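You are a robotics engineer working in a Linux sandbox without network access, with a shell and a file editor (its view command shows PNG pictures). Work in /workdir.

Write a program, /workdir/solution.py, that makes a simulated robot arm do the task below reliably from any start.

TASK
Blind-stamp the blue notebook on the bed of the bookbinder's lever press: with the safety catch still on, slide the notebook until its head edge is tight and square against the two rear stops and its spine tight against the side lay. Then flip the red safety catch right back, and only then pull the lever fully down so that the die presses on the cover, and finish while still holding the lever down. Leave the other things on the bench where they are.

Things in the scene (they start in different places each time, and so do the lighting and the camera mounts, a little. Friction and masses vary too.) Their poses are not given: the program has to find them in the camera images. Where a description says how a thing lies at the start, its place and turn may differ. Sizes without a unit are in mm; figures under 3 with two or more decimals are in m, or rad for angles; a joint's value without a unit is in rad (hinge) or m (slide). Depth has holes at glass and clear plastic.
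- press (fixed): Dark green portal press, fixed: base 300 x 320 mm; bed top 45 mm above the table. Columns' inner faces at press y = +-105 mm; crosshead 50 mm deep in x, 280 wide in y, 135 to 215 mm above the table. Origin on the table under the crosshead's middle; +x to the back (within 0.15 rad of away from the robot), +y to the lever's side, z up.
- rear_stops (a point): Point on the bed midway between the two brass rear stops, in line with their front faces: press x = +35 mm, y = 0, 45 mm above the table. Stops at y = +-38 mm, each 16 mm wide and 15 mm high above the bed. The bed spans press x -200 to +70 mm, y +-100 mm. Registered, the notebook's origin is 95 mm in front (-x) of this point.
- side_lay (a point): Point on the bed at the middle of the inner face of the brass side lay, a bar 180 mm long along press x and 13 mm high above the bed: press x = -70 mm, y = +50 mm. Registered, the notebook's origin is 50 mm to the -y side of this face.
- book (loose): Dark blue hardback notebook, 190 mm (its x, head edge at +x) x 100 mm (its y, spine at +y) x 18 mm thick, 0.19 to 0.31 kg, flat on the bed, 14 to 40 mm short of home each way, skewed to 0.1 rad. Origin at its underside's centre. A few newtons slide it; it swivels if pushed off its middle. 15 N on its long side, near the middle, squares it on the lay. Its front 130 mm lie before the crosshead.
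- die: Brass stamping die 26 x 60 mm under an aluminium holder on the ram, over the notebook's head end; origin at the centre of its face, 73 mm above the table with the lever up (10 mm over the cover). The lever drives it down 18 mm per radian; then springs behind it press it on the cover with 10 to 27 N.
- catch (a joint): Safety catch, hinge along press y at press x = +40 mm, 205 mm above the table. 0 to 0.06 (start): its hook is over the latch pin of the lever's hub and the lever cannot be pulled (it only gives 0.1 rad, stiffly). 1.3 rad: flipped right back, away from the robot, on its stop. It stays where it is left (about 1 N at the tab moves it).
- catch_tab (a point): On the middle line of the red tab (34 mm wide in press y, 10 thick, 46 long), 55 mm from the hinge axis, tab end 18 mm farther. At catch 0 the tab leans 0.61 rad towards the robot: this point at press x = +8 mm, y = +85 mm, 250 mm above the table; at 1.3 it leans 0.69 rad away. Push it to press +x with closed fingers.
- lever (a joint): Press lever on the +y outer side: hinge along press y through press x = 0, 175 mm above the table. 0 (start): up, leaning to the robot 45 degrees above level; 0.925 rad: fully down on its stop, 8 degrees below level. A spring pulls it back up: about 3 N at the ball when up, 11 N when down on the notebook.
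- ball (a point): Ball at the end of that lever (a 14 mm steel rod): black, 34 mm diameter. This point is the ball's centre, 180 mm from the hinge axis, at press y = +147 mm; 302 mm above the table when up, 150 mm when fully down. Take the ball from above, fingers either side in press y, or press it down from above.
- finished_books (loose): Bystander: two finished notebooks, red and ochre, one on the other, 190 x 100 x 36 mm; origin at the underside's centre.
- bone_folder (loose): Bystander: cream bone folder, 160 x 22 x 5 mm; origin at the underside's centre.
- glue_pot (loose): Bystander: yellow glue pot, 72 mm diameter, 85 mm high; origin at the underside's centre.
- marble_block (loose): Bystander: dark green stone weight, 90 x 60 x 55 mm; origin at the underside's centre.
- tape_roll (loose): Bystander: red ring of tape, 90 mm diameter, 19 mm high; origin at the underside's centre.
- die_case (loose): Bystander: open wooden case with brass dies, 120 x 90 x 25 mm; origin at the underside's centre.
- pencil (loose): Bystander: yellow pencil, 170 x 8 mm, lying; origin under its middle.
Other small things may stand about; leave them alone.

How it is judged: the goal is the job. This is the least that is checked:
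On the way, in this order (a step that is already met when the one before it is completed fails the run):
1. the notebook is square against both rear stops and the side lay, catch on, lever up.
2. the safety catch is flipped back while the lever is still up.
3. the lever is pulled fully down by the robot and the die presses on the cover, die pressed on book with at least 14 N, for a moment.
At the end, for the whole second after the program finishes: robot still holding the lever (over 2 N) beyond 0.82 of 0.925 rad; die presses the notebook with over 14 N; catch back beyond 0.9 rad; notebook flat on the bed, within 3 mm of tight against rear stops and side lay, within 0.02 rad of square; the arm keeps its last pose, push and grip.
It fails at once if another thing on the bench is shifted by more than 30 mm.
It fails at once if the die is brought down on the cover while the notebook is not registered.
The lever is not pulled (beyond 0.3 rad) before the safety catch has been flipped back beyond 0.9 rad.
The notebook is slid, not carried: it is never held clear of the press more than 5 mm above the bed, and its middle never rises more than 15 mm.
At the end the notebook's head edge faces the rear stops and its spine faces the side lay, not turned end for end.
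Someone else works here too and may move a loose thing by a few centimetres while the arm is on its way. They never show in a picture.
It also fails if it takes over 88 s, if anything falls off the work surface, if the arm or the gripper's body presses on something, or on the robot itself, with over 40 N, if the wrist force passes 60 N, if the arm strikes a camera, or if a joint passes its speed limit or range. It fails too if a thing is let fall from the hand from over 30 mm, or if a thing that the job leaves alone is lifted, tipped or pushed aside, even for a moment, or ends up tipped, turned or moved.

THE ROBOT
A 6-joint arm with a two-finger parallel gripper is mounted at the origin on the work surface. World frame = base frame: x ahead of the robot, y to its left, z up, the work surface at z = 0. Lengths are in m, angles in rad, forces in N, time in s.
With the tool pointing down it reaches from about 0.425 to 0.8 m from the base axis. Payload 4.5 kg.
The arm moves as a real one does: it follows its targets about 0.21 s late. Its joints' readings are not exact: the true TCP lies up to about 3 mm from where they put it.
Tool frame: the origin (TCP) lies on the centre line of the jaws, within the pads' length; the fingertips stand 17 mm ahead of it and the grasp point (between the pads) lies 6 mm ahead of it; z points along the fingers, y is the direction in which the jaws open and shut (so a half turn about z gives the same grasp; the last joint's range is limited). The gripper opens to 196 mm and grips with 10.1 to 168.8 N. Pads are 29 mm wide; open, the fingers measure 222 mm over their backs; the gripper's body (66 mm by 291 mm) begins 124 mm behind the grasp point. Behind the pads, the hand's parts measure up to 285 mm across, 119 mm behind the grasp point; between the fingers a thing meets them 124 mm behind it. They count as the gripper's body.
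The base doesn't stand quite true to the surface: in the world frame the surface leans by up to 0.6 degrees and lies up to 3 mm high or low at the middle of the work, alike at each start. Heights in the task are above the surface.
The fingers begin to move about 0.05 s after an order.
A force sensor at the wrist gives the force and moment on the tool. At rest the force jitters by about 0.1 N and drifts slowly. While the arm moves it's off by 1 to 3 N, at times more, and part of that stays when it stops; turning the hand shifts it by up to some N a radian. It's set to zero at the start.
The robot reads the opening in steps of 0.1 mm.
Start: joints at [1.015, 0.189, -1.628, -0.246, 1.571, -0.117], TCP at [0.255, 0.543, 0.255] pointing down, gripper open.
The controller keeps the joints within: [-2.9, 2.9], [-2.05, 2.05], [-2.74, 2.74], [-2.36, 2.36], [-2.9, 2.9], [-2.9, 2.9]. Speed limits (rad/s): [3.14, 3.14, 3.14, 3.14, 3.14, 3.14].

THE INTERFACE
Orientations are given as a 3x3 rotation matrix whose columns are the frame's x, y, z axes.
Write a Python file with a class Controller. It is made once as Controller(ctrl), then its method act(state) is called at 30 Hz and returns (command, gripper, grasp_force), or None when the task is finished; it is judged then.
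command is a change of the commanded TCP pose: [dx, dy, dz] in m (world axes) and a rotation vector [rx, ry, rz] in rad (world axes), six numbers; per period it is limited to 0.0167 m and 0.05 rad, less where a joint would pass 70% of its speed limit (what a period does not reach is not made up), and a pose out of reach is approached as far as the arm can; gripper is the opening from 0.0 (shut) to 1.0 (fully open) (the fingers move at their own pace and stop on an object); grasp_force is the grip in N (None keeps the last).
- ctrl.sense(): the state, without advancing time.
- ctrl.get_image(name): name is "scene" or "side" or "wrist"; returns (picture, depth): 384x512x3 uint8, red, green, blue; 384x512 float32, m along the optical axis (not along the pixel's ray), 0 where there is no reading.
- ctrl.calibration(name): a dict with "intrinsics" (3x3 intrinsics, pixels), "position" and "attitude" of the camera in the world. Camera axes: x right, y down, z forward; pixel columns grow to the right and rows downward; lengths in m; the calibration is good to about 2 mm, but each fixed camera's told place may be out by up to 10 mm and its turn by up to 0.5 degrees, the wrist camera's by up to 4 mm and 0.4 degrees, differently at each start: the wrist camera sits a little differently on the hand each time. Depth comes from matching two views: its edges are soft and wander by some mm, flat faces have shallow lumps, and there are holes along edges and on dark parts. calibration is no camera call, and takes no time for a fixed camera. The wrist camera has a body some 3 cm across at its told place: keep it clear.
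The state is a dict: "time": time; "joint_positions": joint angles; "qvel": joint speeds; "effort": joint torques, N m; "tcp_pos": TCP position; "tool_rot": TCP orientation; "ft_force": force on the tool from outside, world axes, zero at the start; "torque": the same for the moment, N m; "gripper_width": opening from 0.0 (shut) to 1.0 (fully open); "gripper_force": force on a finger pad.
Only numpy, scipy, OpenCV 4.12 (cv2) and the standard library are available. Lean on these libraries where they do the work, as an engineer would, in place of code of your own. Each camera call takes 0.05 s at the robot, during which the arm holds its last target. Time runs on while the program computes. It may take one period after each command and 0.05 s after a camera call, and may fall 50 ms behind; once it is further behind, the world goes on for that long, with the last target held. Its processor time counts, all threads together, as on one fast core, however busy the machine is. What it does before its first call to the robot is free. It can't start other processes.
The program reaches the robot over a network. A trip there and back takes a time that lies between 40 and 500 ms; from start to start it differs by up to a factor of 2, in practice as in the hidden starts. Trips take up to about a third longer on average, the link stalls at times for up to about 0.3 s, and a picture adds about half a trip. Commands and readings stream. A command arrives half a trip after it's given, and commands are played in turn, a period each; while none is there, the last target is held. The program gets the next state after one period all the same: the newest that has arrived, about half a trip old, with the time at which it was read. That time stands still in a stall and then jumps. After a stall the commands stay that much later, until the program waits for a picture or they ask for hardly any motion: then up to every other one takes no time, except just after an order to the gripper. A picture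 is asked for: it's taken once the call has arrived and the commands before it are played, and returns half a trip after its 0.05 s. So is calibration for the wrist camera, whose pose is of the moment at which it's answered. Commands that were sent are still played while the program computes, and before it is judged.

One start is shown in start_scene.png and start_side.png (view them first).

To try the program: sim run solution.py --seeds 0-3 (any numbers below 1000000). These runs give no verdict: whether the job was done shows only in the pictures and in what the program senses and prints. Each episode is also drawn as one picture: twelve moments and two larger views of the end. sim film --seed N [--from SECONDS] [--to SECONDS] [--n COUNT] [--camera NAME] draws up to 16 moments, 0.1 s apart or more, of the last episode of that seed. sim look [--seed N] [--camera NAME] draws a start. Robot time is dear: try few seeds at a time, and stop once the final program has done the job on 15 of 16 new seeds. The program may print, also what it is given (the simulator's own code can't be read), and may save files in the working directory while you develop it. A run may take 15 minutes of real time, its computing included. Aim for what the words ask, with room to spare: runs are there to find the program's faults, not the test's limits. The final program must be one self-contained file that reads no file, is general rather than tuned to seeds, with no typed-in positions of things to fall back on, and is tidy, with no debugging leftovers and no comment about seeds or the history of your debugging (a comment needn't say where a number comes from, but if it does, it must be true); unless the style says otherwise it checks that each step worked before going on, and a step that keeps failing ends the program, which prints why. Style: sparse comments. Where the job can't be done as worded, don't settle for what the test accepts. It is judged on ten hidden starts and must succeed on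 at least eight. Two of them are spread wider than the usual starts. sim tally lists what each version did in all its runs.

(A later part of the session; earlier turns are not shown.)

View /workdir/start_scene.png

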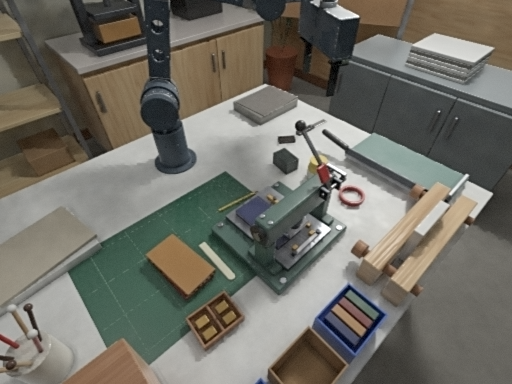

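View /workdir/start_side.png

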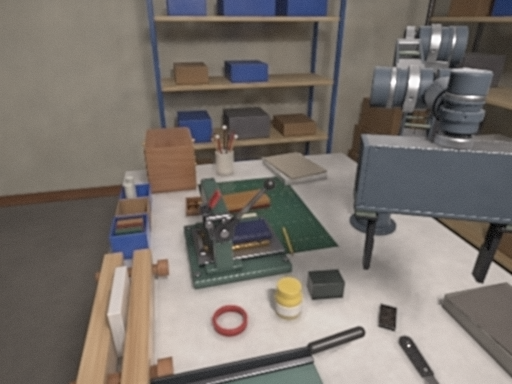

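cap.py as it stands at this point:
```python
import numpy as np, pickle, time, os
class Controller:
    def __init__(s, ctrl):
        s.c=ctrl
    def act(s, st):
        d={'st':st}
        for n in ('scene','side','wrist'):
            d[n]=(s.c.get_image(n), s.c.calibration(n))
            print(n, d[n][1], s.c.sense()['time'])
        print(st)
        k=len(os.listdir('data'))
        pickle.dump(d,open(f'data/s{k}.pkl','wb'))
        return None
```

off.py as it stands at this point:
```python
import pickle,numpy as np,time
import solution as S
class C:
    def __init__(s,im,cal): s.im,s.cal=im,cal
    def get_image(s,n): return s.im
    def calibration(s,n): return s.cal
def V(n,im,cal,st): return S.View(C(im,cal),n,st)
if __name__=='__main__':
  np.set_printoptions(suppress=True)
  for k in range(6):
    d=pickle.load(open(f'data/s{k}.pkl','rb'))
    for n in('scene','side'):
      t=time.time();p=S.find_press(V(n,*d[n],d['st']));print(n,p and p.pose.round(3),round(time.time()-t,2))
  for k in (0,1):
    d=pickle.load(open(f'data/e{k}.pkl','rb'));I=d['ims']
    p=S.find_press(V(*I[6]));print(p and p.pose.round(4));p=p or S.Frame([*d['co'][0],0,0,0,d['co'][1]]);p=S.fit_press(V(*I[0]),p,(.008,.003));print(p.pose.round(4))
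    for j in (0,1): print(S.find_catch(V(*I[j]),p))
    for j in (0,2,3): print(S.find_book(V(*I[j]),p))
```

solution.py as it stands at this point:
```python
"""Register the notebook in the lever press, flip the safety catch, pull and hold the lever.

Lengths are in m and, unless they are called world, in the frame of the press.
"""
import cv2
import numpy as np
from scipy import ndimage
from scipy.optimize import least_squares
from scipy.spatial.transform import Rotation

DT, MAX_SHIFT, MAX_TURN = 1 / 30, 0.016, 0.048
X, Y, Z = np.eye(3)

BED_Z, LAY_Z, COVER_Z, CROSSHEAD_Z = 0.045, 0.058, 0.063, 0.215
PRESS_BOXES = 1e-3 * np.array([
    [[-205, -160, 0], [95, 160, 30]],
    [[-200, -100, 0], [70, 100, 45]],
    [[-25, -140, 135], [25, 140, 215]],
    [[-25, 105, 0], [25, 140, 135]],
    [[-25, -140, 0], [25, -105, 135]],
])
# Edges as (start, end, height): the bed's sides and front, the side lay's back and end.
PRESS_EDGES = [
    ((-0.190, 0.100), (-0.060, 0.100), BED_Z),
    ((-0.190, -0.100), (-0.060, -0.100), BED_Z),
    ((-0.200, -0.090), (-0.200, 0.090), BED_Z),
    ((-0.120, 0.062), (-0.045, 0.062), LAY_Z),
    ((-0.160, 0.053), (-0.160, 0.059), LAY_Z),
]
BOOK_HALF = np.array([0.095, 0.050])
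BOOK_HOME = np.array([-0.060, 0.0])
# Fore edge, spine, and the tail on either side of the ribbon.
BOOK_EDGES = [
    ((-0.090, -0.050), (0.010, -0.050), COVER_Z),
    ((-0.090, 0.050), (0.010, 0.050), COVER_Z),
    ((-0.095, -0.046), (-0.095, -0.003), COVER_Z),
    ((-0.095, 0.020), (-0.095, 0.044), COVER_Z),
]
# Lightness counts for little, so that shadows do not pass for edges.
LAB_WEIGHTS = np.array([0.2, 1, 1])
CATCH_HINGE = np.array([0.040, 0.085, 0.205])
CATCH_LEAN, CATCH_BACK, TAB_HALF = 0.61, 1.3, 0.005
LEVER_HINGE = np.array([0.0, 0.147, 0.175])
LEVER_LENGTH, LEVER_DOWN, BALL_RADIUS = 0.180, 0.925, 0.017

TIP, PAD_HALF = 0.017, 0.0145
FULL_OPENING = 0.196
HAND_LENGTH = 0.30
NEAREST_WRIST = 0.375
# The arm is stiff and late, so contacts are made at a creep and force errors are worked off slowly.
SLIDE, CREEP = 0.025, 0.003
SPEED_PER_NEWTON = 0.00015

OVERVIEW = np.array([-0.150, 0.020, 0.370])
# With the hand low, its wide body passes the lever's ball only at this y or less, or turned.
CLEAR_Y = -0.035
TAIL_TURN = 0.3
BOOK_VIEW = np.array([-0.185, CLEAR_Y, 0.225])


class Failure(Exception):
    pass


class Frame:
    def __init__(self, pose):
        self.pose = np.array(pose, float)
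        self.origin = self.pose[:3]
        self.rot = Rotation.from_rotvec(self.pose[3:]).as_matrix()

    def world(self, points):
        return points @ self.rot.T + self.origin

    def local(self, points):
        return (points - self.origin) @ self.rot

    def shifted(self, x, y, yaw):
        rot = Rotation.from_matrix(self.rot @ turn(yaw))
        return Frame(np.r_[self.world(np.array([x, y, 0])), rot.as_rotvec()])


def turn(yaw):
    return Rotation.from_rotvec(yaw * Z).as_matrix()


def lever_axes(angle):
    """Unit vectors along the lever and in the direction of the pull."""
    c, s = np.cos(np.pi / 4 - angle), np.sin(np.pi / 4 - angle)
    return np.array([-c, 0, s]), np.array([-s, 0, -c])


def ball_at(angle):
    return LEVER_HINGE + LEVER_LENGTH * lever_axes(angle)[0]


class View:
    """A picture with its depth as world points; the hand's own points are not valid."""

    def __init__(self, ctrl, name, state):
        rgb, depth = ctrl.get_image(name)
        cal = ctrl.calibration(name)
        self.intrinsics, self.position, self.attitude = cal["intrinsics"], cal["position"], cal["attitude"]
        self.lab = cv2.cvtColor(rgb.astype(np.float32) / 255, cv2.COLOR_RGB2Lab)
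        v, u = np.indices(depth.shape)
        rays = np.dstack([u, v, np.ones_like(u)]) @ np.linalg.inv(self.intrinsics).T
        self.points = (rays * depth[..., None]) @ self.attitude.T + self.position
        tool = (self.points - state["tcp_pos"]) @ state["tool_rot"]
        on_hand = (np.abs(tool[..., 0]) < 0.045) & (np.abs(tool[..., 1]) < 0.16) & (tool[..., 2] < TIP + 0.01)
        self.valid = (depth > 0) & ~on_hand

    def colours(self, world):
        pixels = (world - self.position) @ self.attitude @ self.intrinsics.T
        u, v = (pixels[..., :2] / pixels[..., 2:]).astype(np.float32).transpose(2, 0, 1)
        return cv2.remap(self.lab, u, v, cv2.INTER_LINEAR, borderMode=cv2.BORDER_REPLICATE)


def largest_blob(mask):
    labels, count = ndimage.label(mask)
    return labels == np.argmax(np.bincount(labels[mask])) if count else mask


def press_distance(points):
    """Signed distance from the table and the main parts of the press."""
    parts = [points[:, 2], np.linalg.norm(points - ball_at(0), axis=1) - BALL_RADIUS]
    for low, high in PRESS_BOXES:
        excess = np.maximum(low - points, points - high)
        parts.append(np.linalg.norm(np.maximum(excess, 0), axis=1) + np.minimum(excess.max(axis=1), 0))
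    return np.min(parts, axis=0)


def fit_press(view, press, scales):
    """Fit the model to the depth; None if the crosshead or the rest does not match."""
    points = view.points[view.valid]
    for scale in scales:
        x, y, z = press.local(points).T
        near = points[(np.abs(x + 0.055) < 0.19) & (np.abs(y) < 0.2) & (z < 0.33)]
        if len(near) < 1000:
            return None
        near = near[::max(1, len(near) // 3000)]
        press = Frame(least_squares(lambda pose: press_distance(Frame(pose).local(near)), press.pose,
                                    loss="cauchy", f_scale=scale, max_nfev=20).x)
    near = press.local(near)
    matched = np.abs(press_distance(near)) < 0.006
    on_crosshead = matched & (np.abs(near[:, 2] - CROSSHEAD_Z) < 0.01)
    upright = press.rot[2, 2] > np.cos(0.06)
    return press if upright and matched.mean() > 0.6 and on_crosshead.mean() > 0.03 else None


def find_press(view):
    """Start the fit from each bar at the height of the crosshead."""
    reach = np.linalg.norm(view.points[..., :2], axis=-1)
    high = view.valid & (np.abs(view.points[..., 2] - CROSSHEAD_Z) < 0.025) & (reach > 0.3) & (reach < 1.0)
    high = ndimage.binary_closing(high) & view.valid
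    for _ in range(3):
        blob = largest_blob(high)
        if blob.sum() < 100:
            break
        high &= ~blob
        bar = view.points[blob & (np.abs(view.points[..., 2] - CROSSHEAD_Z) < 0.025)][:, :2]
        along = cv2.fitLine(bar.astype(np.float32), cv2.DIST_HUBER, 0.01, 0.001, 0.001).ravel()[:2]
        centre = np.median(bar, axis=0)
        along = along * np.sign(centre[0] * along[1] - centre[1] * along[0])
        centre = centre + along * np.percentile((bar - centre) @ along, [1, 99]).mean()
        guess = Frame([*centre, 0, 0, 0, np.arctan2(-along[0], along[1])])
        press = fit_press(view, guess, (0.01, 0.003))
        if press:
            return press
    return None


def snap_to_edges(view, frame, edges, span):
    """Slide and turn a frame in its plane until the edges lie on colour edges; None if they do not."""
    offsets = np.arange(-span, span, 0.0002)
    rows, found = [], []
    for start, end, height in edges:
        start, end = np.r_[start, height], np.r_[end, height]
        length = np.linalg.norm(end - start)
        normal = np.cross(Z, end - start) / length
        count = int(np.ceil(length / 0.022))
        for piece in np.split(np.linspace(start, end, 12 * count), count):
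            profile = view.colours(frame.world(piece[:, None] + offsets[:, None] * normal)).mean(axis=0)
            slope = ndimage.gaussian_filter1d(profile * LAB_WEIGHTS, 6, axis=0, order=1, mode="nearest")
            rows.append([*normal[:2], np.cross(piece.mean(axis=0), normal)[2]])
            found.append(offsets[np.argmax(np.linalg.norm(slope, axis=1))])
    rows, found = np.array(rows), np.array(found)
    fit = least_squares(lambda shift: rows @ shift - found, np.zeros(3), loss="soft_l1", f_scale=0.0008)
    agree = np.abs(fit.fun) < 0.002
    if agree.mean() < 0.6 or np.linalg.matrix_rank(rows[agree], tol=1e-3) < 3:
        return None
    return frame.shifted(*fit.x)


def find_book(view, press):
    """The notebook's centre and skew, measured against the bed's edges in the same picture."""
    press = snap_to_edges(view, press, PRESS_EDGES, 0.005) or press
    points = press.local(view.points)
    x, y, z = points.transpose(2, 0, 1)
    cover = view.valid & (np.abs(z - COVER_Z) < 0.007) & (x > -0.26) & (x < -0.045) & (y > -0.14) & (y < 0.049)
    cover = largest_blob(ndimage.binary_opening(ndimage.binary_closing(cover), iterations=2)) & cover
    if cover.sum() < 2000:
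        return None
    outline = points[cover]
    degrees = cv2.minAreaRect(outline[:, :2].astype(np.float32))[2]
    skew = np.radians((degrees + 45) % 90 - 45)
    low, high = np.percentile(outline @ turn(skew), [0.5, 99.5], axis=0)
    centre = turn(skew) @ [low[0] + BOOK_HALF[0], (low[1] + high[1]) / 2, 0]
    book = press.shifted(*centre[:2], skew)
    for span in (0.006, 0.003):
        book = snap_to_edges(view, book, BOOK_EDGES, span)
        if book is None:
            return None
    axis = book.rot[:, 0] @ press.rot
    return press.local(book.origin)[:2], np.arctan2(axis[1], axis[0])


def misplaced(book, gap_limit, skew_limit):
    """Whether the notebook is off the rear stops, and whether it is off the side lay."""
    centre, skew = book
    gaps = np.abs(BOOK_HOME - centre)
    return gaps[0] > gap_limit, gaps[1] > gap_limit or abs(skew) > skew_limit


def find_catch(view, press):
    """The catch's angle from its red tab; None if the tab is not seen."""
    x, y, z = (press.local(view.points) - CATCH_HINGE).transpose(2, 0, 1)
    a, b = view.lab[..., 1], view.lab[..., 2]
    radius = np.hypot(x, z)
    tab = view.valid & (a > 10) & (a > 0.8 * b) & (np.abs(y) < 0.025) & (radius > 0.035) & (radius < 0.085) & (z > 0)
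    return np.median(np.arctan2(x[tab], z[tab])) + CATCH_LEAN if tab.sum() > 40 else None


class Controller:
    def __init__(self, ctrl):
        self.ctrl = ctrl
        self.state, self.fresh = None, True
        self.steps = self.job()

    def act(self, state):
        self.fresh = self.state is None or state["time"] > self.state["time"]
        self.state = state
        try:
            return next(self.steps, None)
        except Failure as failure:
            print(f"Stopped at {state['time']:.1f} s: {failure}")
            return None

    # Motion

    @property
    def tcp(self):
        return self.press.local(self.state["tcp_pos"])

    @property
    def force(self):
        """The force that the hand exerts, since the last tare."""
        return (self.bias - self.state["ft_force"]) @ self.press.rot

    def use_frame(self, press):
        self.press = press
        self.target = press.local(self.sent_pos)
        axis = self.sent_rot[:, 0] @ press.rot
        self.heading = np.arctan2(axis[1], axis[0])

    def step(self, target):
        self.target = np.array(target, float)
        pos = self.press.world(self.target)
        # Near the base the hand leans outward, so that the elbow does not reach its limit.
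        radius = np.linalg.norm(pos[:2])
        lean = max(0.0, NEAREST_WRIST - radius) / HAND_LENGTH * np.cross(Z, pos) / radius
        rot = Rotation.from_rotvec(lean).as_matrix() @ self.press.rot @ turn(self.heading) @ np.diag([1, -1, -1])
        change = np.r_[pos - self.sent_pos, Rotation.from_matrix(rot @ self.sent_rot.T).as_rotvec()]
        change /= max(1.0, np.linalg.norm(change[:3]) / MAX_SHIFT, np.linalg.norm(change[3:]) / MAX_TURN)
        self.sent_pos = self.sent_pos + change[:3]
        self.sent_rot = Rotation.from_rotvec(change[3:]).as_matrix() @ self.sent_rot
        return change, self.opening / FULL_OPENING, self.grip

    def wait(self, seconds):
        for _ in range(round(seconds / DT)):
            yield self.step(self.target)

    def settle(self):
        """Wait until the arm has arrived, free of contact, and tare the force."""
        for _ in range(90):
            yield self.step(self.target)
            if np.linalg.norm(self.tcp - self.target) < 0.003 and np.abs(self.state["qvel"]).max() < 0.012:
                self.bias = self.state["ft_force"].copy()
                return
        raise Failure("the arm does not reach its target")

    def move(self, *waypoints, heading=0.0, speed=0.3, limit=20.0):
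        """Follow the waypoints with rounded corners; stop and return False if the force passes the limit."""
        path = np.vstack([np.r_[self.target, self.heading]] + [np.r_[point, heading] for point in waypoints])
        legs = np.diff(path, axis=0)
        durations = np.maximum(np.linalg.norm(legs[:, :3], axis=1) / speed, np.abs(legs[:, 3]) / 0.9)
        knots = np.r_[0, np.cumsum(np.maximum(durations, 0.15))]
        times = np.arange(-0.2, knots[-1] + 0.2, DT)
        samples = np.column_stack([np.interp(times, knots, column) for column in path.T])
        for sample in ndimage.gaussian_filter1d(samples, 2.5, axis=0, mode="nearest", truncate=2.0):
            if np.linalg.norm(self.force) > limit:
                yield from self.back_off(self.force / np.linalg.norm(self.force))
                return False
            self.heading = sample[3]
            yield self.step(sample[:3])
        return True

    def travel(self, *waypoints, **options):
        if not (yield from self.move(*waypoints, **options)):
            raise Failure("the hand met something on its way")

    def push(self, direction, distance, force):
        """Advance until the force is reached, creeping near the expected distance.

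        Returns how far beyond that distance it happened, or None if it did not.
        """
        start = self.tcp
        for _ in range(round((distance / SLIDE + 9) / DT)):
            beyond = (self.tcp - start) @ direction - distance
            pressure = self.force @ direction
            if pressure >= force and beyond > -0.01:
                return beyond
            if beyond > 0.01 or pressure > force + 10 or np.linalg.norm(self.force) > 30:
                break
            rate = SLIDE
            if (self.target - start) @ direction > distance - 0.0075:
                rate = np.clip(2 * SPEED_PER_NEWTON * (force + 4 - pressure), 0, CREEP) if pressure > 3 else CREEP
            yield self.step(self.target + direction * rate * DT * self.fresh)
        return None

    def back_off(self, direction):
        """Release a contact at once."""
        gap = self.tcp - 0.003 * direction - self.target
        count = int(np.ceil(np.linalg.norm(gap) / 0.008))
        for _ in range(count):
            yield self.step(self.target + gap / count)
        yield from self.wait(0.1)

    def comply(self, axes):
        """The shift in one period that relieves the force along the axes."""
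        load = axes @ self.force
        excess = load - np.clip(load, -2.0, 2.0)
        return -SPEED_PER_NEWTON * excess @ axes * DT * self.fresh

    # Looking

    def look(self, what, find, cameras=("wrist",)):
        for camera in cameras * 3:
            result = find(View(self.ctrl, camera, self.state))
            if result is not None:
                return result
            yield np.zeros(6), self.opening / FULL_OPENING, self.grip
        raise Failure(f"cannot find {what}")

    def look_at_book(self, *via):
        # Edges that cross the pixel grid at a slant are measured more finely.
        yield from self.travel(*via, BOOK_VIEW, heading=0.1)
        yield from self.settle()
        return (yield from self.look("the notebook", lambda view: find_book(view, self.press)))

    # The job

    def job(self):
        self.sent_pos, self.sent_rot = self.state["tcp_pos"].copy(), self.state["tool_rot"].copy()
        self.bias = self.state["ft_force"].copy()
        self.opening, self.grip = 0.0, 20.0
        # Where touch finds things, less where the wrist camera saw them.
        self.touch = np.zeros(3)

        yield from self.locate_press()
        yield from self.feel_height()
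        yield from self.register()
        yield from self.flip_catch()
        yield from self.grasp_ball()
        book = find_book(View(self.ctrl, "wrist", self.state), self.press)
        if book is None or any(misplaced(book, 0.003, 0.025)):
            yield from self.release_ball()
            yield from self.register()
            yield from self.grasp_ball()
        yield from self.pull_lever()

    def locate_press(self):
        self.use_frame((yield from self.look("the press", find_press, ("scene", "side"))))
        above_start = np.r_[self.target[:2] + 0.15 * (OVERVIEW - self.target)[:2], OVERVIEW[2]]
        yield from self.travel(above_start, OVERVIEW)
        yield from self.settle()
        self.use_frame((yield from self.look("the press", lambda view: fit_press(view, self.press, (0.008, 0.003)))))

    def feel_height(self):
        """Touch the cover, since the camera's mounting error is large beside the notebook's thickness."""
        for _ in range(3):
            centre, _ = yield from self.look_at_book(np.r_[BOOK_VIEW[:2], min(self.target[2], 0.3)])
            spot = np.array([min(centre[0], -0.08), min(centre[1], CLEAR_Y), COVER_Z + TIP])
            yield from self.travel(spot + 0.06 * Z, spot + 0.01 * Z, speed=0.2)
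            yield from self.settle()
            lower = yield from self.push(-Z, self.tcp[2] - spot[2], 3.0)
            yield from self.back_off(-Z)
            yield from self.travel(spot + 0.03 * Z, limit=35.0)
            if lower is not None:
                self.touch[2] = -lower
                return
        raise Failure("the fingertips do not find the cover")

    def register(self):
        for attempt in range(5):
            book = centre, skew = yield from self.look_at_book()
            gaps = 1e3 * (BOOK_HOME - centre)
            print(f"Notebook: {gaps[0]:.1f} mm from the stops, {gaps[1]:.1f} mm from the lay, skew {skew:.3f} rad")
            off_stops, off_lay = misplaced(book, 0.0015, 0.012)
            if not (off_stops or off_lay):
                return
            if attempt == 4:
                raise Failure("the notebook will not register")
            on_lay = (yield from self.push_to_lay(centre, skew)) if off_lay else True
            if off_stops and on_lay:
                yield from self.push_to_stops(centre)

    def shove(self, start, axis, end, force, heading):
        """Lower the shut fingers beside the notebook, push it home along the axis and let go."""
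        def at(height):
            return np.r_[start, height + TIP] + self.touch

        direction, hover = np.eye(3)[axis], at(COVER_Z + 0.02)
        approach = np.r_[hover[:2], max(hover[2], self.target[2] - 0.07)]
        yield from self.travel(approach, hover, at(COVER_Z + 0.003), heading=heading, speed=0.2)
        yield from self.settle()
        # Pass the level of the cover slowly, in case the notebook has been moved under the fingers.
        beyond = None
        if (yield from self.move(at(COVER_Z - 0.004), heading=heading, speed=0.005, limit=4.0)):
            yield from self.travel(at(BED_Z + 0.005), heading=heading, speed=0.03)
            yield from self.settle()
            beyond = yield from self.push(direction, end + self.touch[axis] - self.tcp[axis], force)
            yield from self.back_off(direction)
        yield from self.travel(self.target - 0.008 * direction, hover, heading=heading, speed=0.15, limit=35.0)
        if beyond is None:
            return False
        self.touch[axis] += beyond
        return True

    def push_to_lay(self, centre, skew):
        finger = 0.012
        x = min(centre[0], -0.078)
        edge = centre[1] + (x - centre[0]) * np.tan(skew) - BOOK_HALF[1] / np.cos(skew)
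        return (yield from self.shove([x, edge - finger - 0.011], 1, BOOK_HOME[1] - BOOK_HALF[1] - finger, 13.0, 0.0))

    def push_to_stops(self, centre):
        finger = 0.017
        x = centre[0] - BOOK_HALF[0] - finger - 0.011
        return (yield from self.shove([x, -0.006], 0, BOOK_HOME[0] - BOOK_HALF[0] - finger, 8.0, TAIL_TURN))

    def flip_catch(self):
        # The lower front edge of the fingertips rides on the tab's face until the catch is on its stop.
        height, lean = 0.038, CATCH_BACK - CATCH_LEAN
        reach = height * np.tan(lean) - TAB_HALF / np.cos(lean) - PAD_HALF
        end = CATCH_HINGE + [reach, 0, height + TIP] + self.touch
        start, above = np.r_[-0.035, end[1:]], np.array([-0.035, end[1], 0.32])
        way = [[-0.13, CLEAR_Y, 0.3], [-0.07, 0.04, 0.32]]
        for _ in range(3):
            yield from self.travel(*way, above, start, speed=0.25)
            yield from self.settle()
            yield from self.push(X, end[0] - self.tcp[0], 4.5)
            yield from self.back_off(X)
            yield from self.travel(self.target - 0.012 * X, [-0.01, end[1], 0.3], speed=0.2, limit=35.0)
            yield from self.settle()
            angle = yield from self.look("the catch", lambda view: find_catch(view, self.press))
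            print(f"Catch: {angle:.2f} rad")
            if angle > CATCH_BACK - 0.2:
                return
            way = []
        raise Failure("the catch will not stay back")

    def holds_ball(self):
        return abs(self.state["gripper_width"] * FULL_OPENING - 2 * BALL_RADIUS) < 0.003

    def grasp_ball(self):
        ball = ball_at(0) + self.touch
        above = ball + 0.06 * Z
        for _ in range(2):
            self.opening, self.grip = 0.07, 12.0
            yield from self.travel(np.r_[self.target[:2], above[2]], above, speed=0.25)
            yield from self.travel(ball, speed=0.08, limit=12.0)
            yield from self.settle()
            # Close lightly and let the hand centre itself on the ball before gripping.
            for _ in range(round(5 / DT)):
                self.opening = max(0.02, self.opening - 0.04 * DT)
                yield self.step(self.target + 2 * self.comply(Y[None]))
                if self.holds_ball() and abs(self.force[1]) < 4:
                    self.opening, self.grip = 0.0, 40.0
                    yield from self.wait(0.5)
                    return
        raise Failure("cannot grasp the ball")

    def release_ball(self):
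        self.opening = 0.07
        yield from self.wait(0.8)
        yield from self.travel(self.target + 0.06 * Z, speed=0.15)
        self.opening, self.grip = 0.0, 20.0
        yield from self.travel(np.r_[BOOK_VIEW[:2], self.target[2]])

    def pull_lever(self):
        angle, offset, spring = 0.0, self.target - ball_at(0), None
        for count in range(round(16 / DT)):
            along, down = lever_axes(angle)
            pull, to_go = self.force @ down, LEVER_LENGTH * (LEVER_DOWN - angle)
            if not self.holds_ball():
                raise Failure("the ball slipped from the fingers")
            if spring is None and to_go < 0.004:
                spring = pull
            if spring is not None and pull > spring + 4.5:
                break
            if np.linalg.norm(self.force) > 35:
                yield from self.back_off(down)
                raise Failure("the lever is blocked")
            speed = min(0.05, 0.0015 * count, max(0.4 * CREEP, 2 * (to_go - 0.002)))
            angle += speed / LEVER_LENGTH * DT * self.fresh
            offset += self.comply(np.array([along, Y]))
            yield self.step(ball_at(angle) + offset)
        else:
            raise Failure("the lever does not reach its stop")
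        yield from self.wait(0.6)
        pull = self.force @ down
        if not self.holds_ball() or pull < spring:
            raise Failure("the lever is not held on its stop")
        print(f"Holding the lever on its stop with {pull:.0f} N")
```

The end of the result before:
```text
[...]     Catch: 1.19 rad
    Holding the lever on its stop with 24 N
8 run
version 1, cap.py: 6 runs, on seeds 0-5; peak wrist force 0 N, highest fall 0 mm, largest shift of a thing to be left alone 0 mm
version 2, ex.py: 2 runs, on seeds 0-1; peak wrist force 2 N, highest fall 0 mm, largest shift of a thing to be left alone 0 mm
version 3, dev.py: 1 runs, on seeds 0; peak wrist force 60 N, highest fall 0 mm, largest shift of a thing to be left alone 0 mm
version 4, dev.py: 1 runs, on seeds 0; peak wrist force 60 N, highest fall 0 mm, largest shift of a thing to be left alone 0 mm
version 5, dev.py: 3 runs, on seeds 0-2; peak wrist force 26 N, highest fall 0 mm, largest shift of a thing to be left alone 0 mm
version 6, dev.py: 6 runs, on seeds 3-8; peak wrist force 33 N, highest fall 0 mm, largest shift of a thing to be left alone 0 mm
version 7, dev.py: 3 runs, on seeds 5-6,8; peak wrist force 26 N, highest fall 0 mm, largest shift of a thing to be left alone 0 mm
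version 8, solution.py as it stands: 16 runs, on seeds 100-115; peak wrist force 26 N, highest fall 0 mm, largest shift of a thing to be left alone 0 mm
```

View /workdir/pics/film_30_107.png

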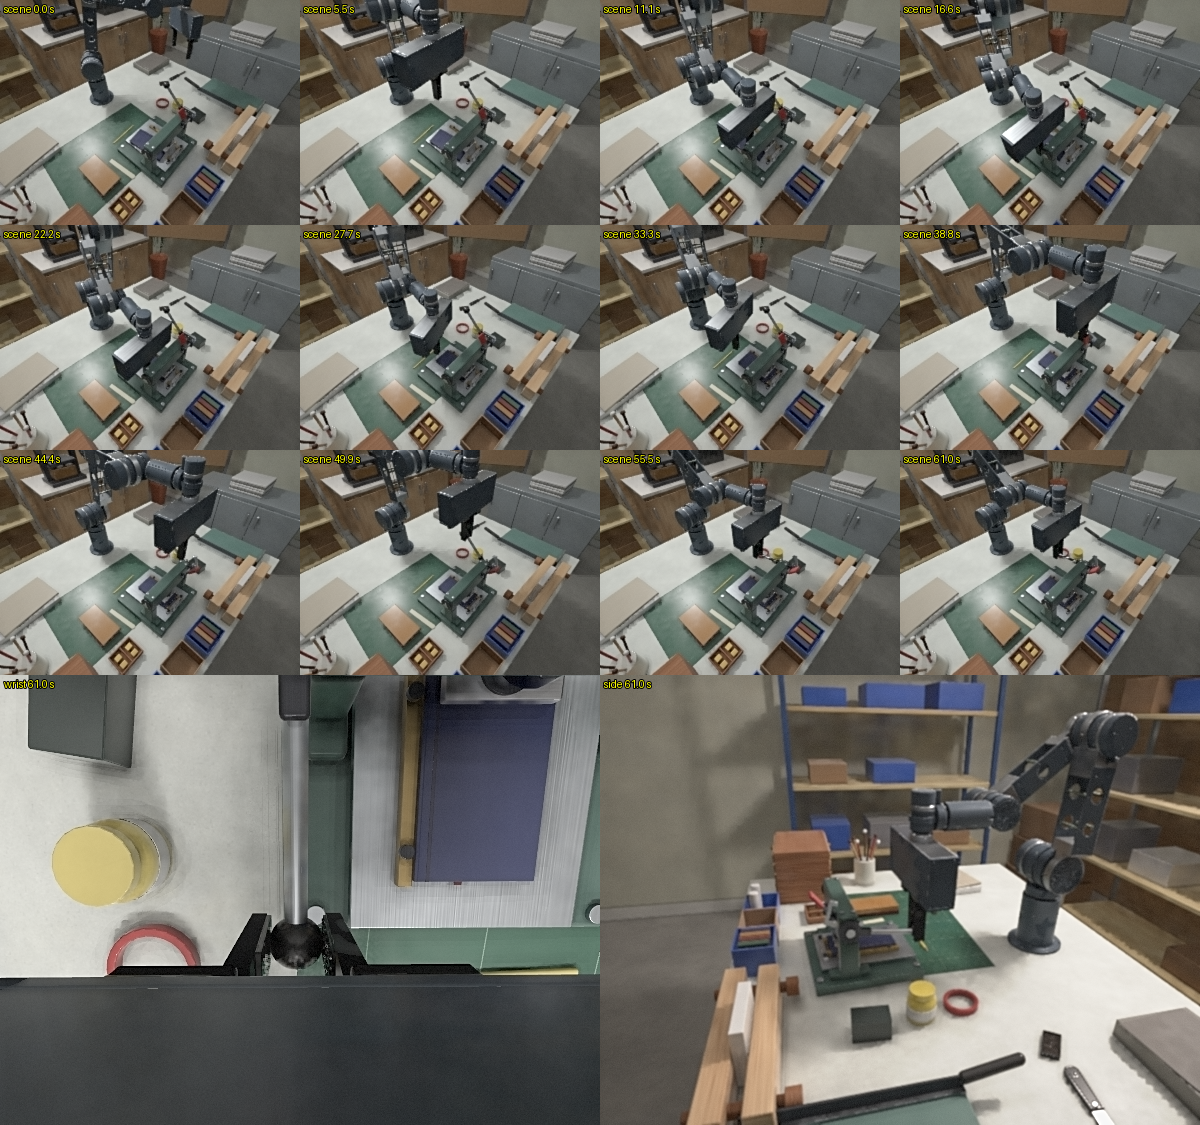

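```bash
cd /workdir; ls pics | grep 112; cp pics/film_*_112.png a.png
```

View /workdir/a.png

```text
film_38_112.png
```

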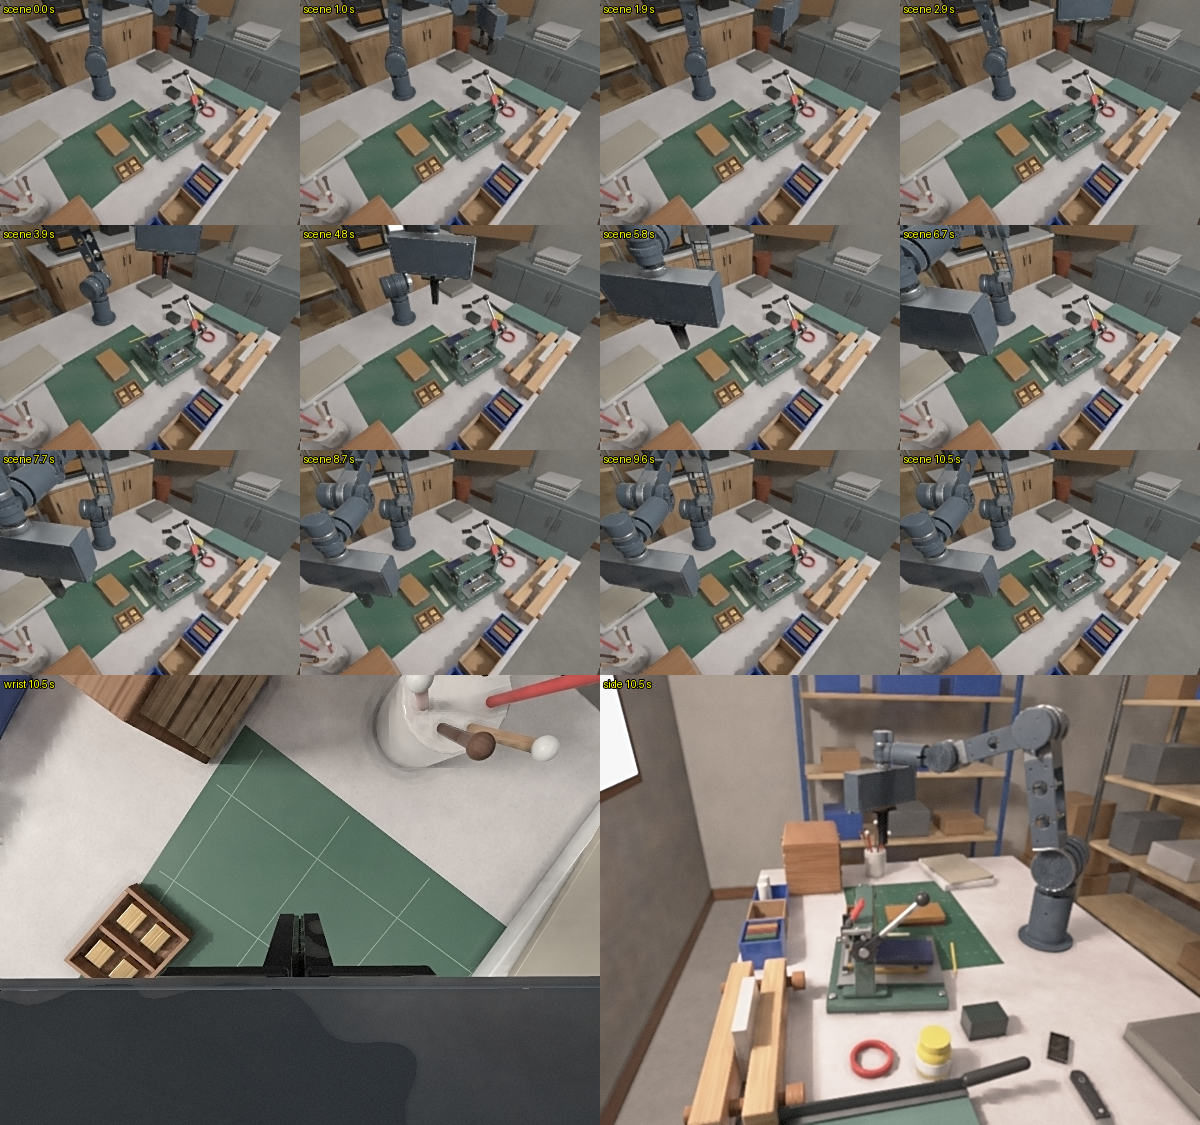

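```bash
cd /workdir; cat > cap.py <<'E'
import pickle,os
class Controller:
    def __init__(s, ctrl): s.c=ctrl
    def act(s, st):
        d={'st':st}
        for n in ('scene','side'): d[n]=(s.c.get_image(n), s.c.calibration(n))
        pickle.dump(d,open('data/s_%d.pkl'%(d['scene'][1]['position'][0]*1e6),'wb'))
E
sim run cap.py --seeds 112,200-211 | tail -1
python3 - <<'E'
s=open('solution.py').read()
i=s.index("    near = press.local(near)\n");j=s.index("def find_press")
s=s[:i]+'''    near = press.local(near)
    x, y, z = near.T
    inside = (np.abs(x + 0.055) < 0.14) & (np.abs(y) < 0.15)
    matched = inside & (np.abs(press_distance(near)) < 0.006)
    shares = [(matched & (np.abs(z - level) < 0.006)).sum() / max(1, inside.sum())
              for level in (0.0, BASE_Z, BED_Z, CROSSHEAD_Z)]
    upright = press.rot[2, 2] > np.cos(0.06)
    return press if upright and shares[0] < 0.05 and min(shares[1:]) > 0.03 else None


'''+s[j:]
s=s.replace("BED_Z, LAY_Z, COVER_Z, CROSSHEAD_Z = 0.045","BASE_Z, BED_Z, LAY_Z, COVER_Z, CROSSHEAD_Z = 0.030, 0.045")
s=s.replace("None if the crosshead or the rest does not match.","None unless base, bed and crosshead show where they should.")
open('solution.py','w').write(s)
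E
cat > fp.py <<'E'
import pickle,glob,numpy as np,types,time
from off import V
np.set_printoptions(suppress=True,linewidth=200)
S=types.ModuleType('S');exec(open('solution.py').read().replace("    upright = press","    print('     ',press.pose.round(3),np.round(shares,2),round(matched.sum()/max(1,inside.sum()),2))\n    upright = press"),S.__dict__)
for f in sorted(glob.glob('data/s*.pkl')):
    d=pickle.load(open(f,'rb'))
    r=[S.find_press(V(n,*d[n],d['st'])) for n in('scene','side')];print(f,[p and 'ok' for p in r])
for f in sorted(glob.glob('old/r_*')):
    v=pickle.load(open(f,'rb'))['views'][1];print('wrist',S.fit_press(V(*v[:4]),S.Frame(v[4]),(.008,.003)) is not None)
E
python3 fp.py
```

```text
13 run
      [ 0.568 -0.036 -0.005  0.     0.001  0.024] [0.   0.18 0.2  0.15] 0.73
      [ 0.684 -0.563  0.008  0.025  0.036 -0.424] [0.08 0.02 0.03 0.08] 0.36
      [ 0.569 -0.033  0.01  -0.016  0.001  0.023] [0.   0.2  0.24 0.06] 0.66
data/s0.pkl ['ok', 'ok']
      [ 0.571 -0.017  0.012  0.009  0.009 -0.158] [0.   0.18 0.2  0.15] 0.75
      [ 0.574 -0.016 -0.006  0.     0.011 -0.143] [0.   0.22 0.21 0.08] 0.65
data/s1.pkl ['ok', 'ok']
      [ 0.622  0.015 -0.003  0.011  0.005 -0.13 ] [0.   0.18 0.2  0.15] 0.74
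      [ 0.64   0.013 -0.003  0.    -0.002 -0.12 ] [0.   0.2  0.23 0.08] 0.65
data/s2.pkl ['ok', 'ok']
      [ 0.631  0.034 -0.003  0.007  0.003  0.129] [0.   0.2  0.21 0.15] 0.71
      [ 0.627  0.031 -0.001 -0.007  0.007  0.133] [0.   0.2  0.24 0.07] 0.67
data/s3.pkl ['ok', 'ok']
      [ 0.622  0.003  0.005  0.004  0.01  -0.126] [0.   0.18 0.2  0.16] 0.74
      [ 0.633 -0.006 -0.008 -0.002  0.009 -0.122] [0.   0.21 0.24 0.08] 0.65
data/s4.pkl ['ok', 'ok']
      [ 0.645 -0.006  0.001  0.     0.006 -0.061] [0.   0.2  0.21 0.15] 0.73
      [ 0.649  0.001  0.001 -0.003  0.001 -0.062] [0.   0.21 0.23 0.07] 0.64
data/s5.pkl ['ok', 'ok']
      [ 0.635  0.016 -0.01  -0.003  0.006  0.055] [0.   0.2  0.21 0.16] 0.72
      [ 0.638  0.029  0.001 -0.002  0.002  0.055] [0.   0.2  0.24 0.07] 0.65
data/s_894781.pkl ['ok', 'ok']
      [0.65  0.102 0.009 0.009 0.007 0.034] [0.   0.19 0.22 0.15] 0.72
      [ 0.657  0.103 -0.005 -0.001 -0.     0.045] [0.   0.22 0.25 0.08] 0.67
data/s_896375.pkl ['ok', 'ok']
      [ 0.651  0.033  0.002  0.001 -0.003 -0.102] [0.   0.19 0.21 0.15] 0.73
      [ 0.647  0.044 -0.007 -0.002 -0.003 -0.099] [0.   0.21 0.23 0.08] 0.65
data/s_900830.pkl ['ok', 'ok']
      [ 0.656  0.047 -0.007  0.005  0.002 -0.068] [0.   0.19 0.2  0.15] 0.72
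      [ 0.659  0.043  0.008 -0.007  0.003 -0.053] [0.   0.21 0.25 0.07] 0.66
data/s_904060.pkl ['ok', 'ok']
      [ 0.558  0.089 -0.004  0.007  0.003 -0.089] [0.   0.18 0.19 0.14] 0.74
      [ 0.553  0.089 -0.004 -0.     0.011 -0.088] [0.   0.21 0.25 0.08] 0.67
data/s_904732.pkl ['ok', 'ok']
      [ 0.589  0.062  0.011  0.009  0.008 -0.148] [0.   0.18 0.2  0.14] 0.76
      [ 0.595  0.057  0.012 -0.004  0.005 -0.148] [0.   0.22 0.22 0.09] 0.65
data/s_905126.pkl ['ok', 'ok']
      [ 0.545 -0.024  0.003  0.012  0.003  0.037] [0.   0.18 0.2  0.15] 0.74
      [ 0.684 -0.565  0.001  0.044  0.07  -0.424] [0.12 0.02 0.02 0.08] 0.37
      [ 0.553 -0.029  0.008 -0.004  0.004  0.039] [0.   0.2  0.24 0.06] 0.66
data/s_909066.pkl ['ok', 'ok']
      [ 0.546  0.015  0.     0.001 -0.    -0.081] [0.   0.18 0.2  0.14] 0.75
      [ 0.527  0.02   0.003 -0.007  0.    -0.082] [0.   0.21 0.23 0.06] 0.64
data/s_912476.pkl ['ok', 'ok']
      [ 0.574  0.024  0.003 -0.001  0.003  0.013] [0.   0.18 0.19 0.14] 0.73
      [ 0.582  0.03  -0.004 -0.003  0.008  0.03 ] [0.   0.21 0.25 0.07] 0.67
data/s_918802.pkl ['ok', 'ok']
      [ 0.587 -0.542 -0.006  0.006  0.014 -0.937] [0.59 0.01 0.01 0.16] 0.86
      [ 0.598  0.085 -0.004  0.002  0.004 -0.15 ] [0.   0.17 0.2  0.15] 0.74
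      [ 0.592  0.082  0.01  -0.009 -0.001 -0.143] [0.   0.21 0.22 0.09] 0.65
data/s_920049.pkl ['ok', 'ok']
      [ 0.646 -0.047 -0.007 -0.003  0.004  0.042] [0.   0.2  0.21 0.16] 0.74
      [ 0.677 -0.562 -0.003  0.022  0.041 -0.435] [0.12 0.04 0.01 0.1 ] 0.38
      [ 0.644 -0.041  0.003  0.001  0.009  0.041] [0.   0.22 0.23 0.07] 0.65
data/s_923660.pkl ['ok', 'ok']
      [0.599 0.041 0.001 0.004 0.002 0.02 ] [0.   0.19 0.2  0.15] 0.74
      [ 0.603  0.043 -0.001  0.001  0.001  0.028] [0.   0.2  0.25 0.07] 0.67
data/s_931679.pkl ['ok', 'ok']
      [0.612 0.008 0.004 0.008 0.005 0.006] [0.   0.19 0.2  0.15] 0.73
      [ 0.614  0.001 -0.002 -0.003 -0.002  0.018] [0.   0.21 0.25 0.07] 0.66
data/s_935711.pkl ['ok', 'ok']
      [ 0.536  0.067 -0.001  0.001  0.004  0.075] [0.   0.15 0.18 0.28] 0.7
wrist True
      [ 0.538  0.09  -0.002  0.003  0.008 -0.086] [0.   0.15 0.16 0.28] 0.69
wrist True
      [ 0.568 -0.036 -0.001  0.007  0.005  0.02 ] [0.   0.15 0.16 0.28] 0.69
wrist True
      [ 0.572  0.035  0.     0.006  0.006 -0.043] [0.   0.15 0.17 0.28] 0.69
wrist True
      [ 0.631  0.003 -0.005  0.005  0.006 -0.13 ] [0.   0.15 0.17 0.28] 0.7
wrist True
      [ 0.649 -0.003 -0.004  0.003  0.002 -0.075] [0.   0.15 0.16 0.28] 0.68
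wrist True
```

```bash
cd /workdir; python3 - <<'E'
s=open('solution.py').read()
i=s.index("    shares = [");j=s.index("def find_press")
s=s[:i]+'''    table, base, bed, crosshead = [(matched & (np.abs(z - level) < 0.006)).sum() / max(1, inside.sum())
                                   for level in (0.0, BASE_Z, BED_Z, CROSSHEAD_Z)]
    upright = press.rot[2, 2] > np.cos(0.06)
    return press if upright and table < 0.05 and min(base, bed) > 0.08 and crosshead > 0.03 else None


'''+s[j:]
s=s.replace("    for _ in range(3):\n        blob","    for _ in range(4):\n        blob")
open('solution.py','w').write(s)
E
sim run solution.py --seeds 112,300-307 | grep -v -e drawn -e printed
```

```text
seed 112: ran (61.48 s, 0.79 s of it while the program computed)
  peaks (forces smoothed over 0.04 s; joint_speed as a share of its limit): {'wrist_N': 21.69, 'joint_speed': 0.36}
    Notebook: 28.8 mm from the stops, 27.3 mm from the lay, skew -0.047 rad
    Notebook: 0.3 mm from the stops, 0.4 mm from the lay, skew 0.001 rad
    Catch: 1.20 rad
    Holding the lever on its stop with 20 N
seed 300: ran (63.04 s, 0.49 s of it while the program computed)
  peaks (forces smoothed over 0.04 s; joint_speed as a share of its limit): {'wrist_N': 20.74, 'joint_speed': 0.34}
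    Notebook: 17.5 mm from the stops, 22.8 mm from the lay, skew -0.096 rad
    Notebook: 0.3 mm from the stops, 0.2 mm from the lay, skew 0.004 rad
    Catch: 1.18 rad
    Holding the lever on its stop with 19 N
seed 301: ran (59.08 s, 0.45 s of it while the program computed)
  peaks (forces smoothed over 0.04 s; joint_speed as a share of its limit): {'wrist_N': 24.49, 'joint_speed': 0.35}
    Notebook: 16.0 mm from the stops, 21.4 mm from the lay, skew -0.096 rad
    Notebook: 0.4 mm from the stops, 0.0 mm from the lay, skew -0.000 rad
    Catch: 1.19 rad
    Holding the lever on its stop with 22 N
seed 302: ran (62.57 s, 0.47 s of it while the program computed)
  peaks (forces smoothed over 0.04 s; joint_speed as a share of its limit): {'wrist_N': 25.19, 'joint_speed': 0.32}
    Notebook: 26.6 mm from the stops, 33.5 mm from the lay, skew 0.040 rad
    Notebook: 0.3 mm from the stops, 0.2 mm from the lay, skew 0.001 rad
    Catch: 1.18 rad
    Holding the lever on its stop with 22 N
seed 303: ran (60.36 s, 0.43 s of it while the program computed)
  peaks (forces smoothed over 0.04 s; joint_speed as a share of its limit): {'wrist_N': 22.17, 'joint_speed': 0.37}
    Notebook: 16.8 mm from the stops, 37.2 mm from the lay, skew 0.068 rad
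    Notebook: 0.5 mm from the stops, 0.3 mm from the lay, skew 0.001 rad
    Catch: 1.19 rad
    Holding the lever on its stop with 20 N
seed 304: ran (58.85 s, 0.45 s of it while the program computed)
  peaks (forces smoothed over 0.04 s; joint_speed as a share of its limit): {'wrist_N': 24.97, 'joint_speed': 0.35}
    Notebook: 26.4 mm from the stops, 19.6 mm from the lay, skew -0.098 rad
    Notebook: 0.3 mm from the stops, 0.2 mm from the lay, skew -0.001 rad
    Catch: 1.19 rad
    Holding the lever on its stop with 22 N
seed 305: ran (60.8 s, 0.42 s of it while the program computed)
  peaks (forces smoothed over 0.04 s; joint_speed as a share of its limit): {'wrist_N': 25.36, 'joint_speed': 0.33}
    Notebook: 28.2 mm from the stops, 23.9 mm from the lay, skew 0.002 rad
    Notebook: 0.2 mm from the stops, 0.1 mm from the lay, skew -0.001 rad
    Catch: 1.19 rad
    Holding the lever on its stop with 23 N
seed 306: ran (62.58 s, 0.48 s of it while the program computed)
  peaks (forces smoothed over 0.04 s; joint_speed as a share of its limit): {'wrist_N': 23.15, 'joint_speed': 0.34}
    Notebook: 16.2 mm from the stops, 12.6 mm from the lay, skew -0.039 rad
    Notebook: 0.3 mm from the stops, -0.0 mm from the lay, skew 0.000 rad
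    Catch: 1.19 rad
    Holding the lever on its stop with 21 N
seed 307: ran (60.93 s, 0.43 s of it while the program computed)
  peaks (forces smoothed over 0.04 s; joint_speed as a share of its limit): {'wrist_N': 22.36, 'joint_speed': 0.33}
    Notebook: 25.9 mm from the stops, 37.0 mm from the lay, skew 0.062 rad
    Notebook: 0.0 mm from the stops, -0.1 mm from the lay, skew -0.001 rad
    Catch: 1.20 rad
    Holding the lever on its stop with 20 N
9 run
```

```bash
cd /workdir; sim run solution.py --seeds 308-315 | grep -v -e drawn -e printed; sim tally | tail -2; python3 - <<'E'
import cv2,glob,numpy as np
I=[cv2.resize(cv2.imread(glob.glob(f'pics/film_*_{s}.png')[0])[675:,:600],(400,300),interpolation=cv2.INTER_AREA) for s in range(300,316)]
cv2.imwrite('a.png',np.vstack([np.hstack(I[k:k+4]) for k in range(0,16,4)]))
E
```

View /workdir/a.png

```text
seed 308: ran (58.92 s, 0.42 s of it while the program computed)
  peaks (forces smoothed over 0.04 s; joint_speed as a share of its limit): {'wrist_N': 24.5, 'joint_speed': 0.35}
    Notebook: 26.0 mm from the stops, 38.3 mm from the lay, skew 0.053 rad
    Notebook: 0.6 mm from the stops, 0.2 mm from the lay, skew 0.001 rad
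    Catch: 1.20 rad
    Holding the lever on its stop with 21 N
seed 309: ran (59.48 s, 0.4 s of it while the program computed)
  peaks (forces smoothed over 0.04 s; joint_speed as a share of its limit): {'wrist_N': 24.89, 'joint_speed': 0.36}
    Notebook: 14.8 mm from the stops, 27.4 mm from the lay, skew 0.010 rad
    Notebook: -0.8 mm from the stops, 0.3 mm from the lay, skew -0.005 rad
    Catch: 1.18 rad
    Holding the lever on its stop with 23 N
seed 310: ran (60.3 s, 0.41 s of it while the program computed)
  peaks (forces smoothed over 0.04 s; joint_speed as a share of its limit): {'wrist_N': 22.23, 'joint_speed': 0.32}
    Notebook: 25.2 mm from the stops, 33.3 mm from the lay, skew 0.040 rad
    Notebook: -0.2 mm from the stops, 0.1 mm from the lay, skew 0.002 rad
    Catch: 1.19 rad
    Holding the lever on its stop with 20 N
seed 311: ran (58.04 s, 0.44 s of it while the program computed)
  peaks (forces smoothed over 0.04 s; joint_speed as a share of its limit): {'wrist_N': 26.89, 'joint_speed': 0.54}
    Notebook: 27.5 mm from the stops, 19.4 mm from the lay, skew -0.084 rad
    Notebook: 0.2 mm from the stops, 0.5 mm from the lay, skew -0.000 rad
    Catch: 1.18 rad
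    Holding the lever on its stop with 24 N
seed 312: ran (64.13 s, 0.43 s of it while the program computed)
  peaks (forces smoothed over 0.04 s; joint_speed as a share of its limit): {'wrist_N': 25.01, 'joint_speed': 0.35}
    Notebook: 20.4 mm from the stops, 33.1 mm from the lay, skew 0.023 rad
    Notebook: -0.0 mm from the stops, -0.0 mm from the lay, skew 0.003 rad
    Catch: 1.19 rad
    Holding the lever on its stop with 22 N
seed 313: ran (60.53 s, 0.47 s of it while the program computed)
  peaks (forces smoothed over 0.04 s; joint_speed as a share of its limit): {'wrist_N': 24.76, 'joint_speed': 0.35}
    Notebook: 19.8 mm from the stops, 31.7 mm from the lay, skew 0.037 rad
    Notebook: 0.0 mm from the stops, 0.2 mm from the lay, skew 0.000 rad
    Catch: 1.18 rad
    Holding the lever on its stop with 22 N
seed 314: ran (61.63 s, 0.42 s of it while the program computed)
  peaks (forces smoothed over 0.04 s; joint_speed as a share of its limit): {'wrist_N': 22.99, 'joint_speed': 0.35}
    Notebook: 27.8 mm from the stops, 33.8 mm from the lay, skew -0.046 rad
    Notebook: 0.4 mm from the stops, 0.6 mm from the lay, skew 0.000 rad
    Catch: 1.18 rad
    Holding the lever on its stop with 21 N
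seed 315: ran (59.87 s, 0.45 s of it while the program computed)
  peaks (forces smoothed over 0.04 s; joint_speed as a share of its limit): {'wrist_N': 25.48, 'joint_speed': 0.33}
    Notebook: 14.0 mm from the stops, 21.5 mm from the lay, skew 0.047 rad
    Notebook: 0.3 mm from the stops, -0.1 mm from the lay, skew -0.000 rad
    Catch: 1.19 rad
    Holding the lever on its stop with 23 N
8 run
version 9, cap.py: 13 runs, on seeds 112,200-211; peak wrist force 0 N, highest fall 0 mm, largest shift of a thing to be left alone 0 mm
version 10, solution.py as it stands: 17 runs, on seeds 112,300-315; peak wrist force 27 N, highest fall 0 mm, largest shift of a thing to be left alone 0 mm
```

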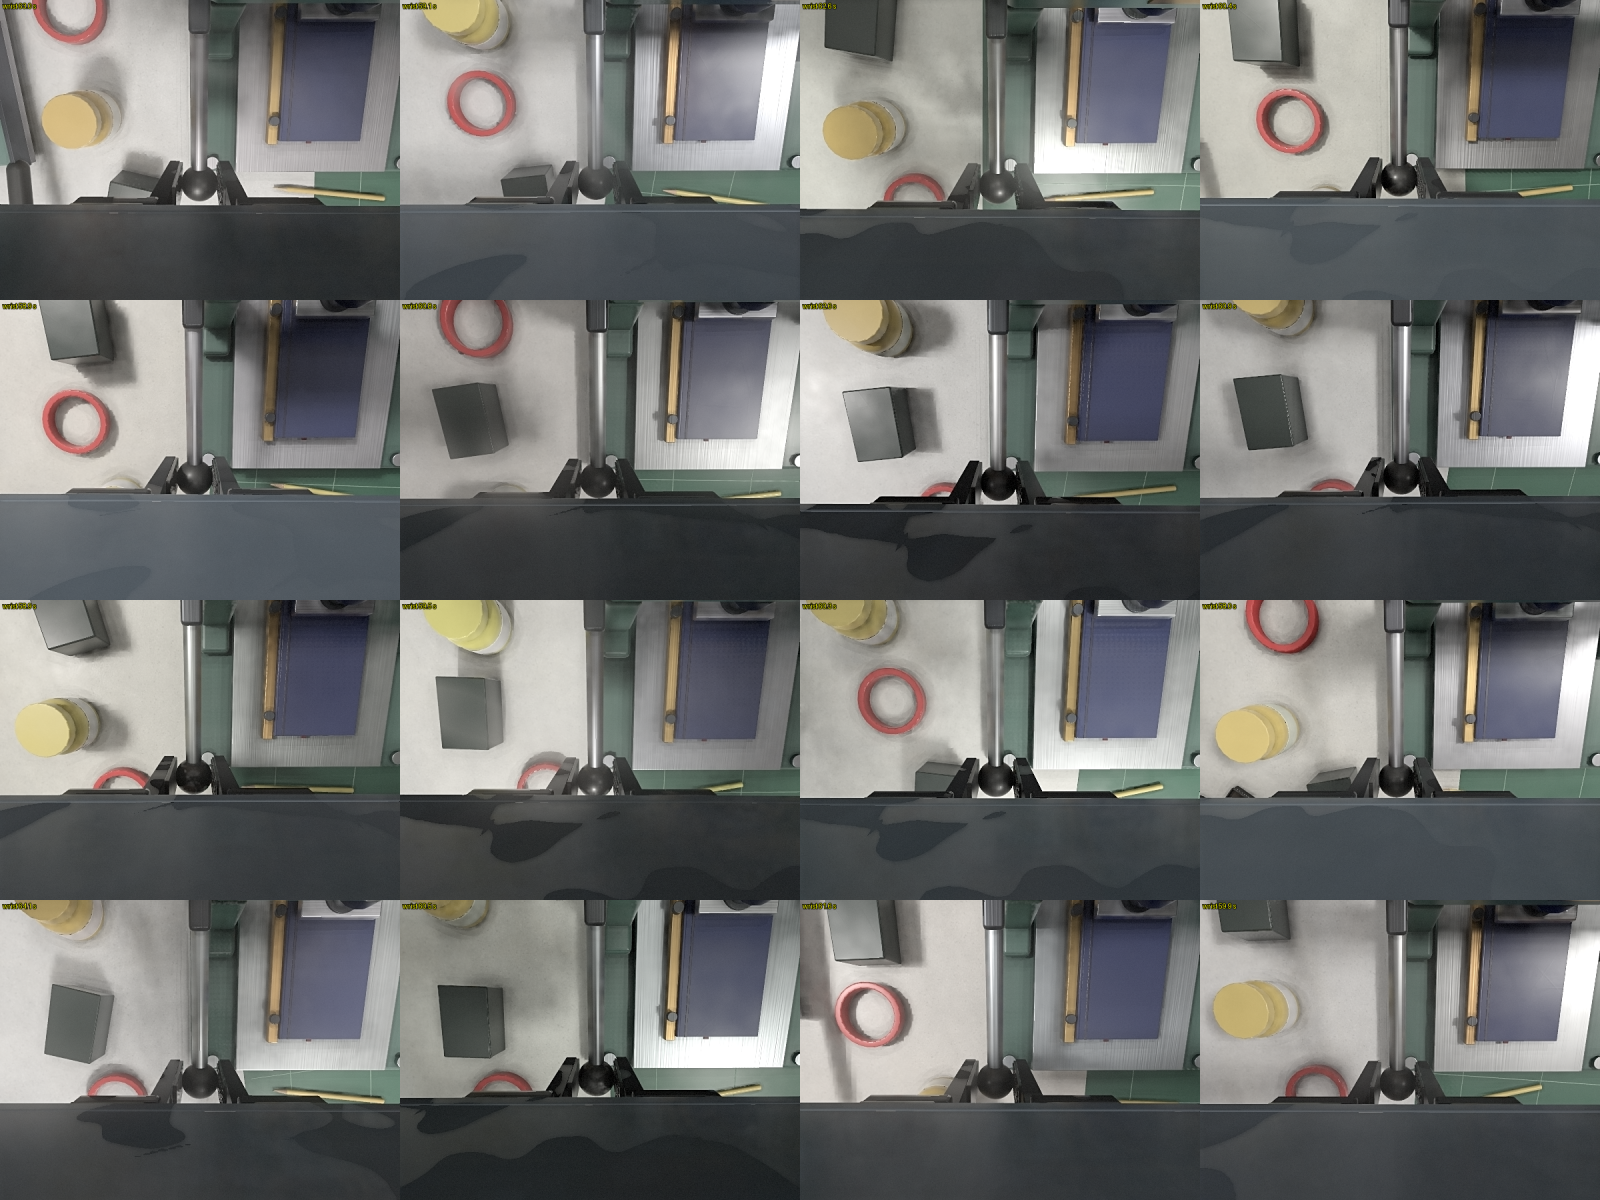

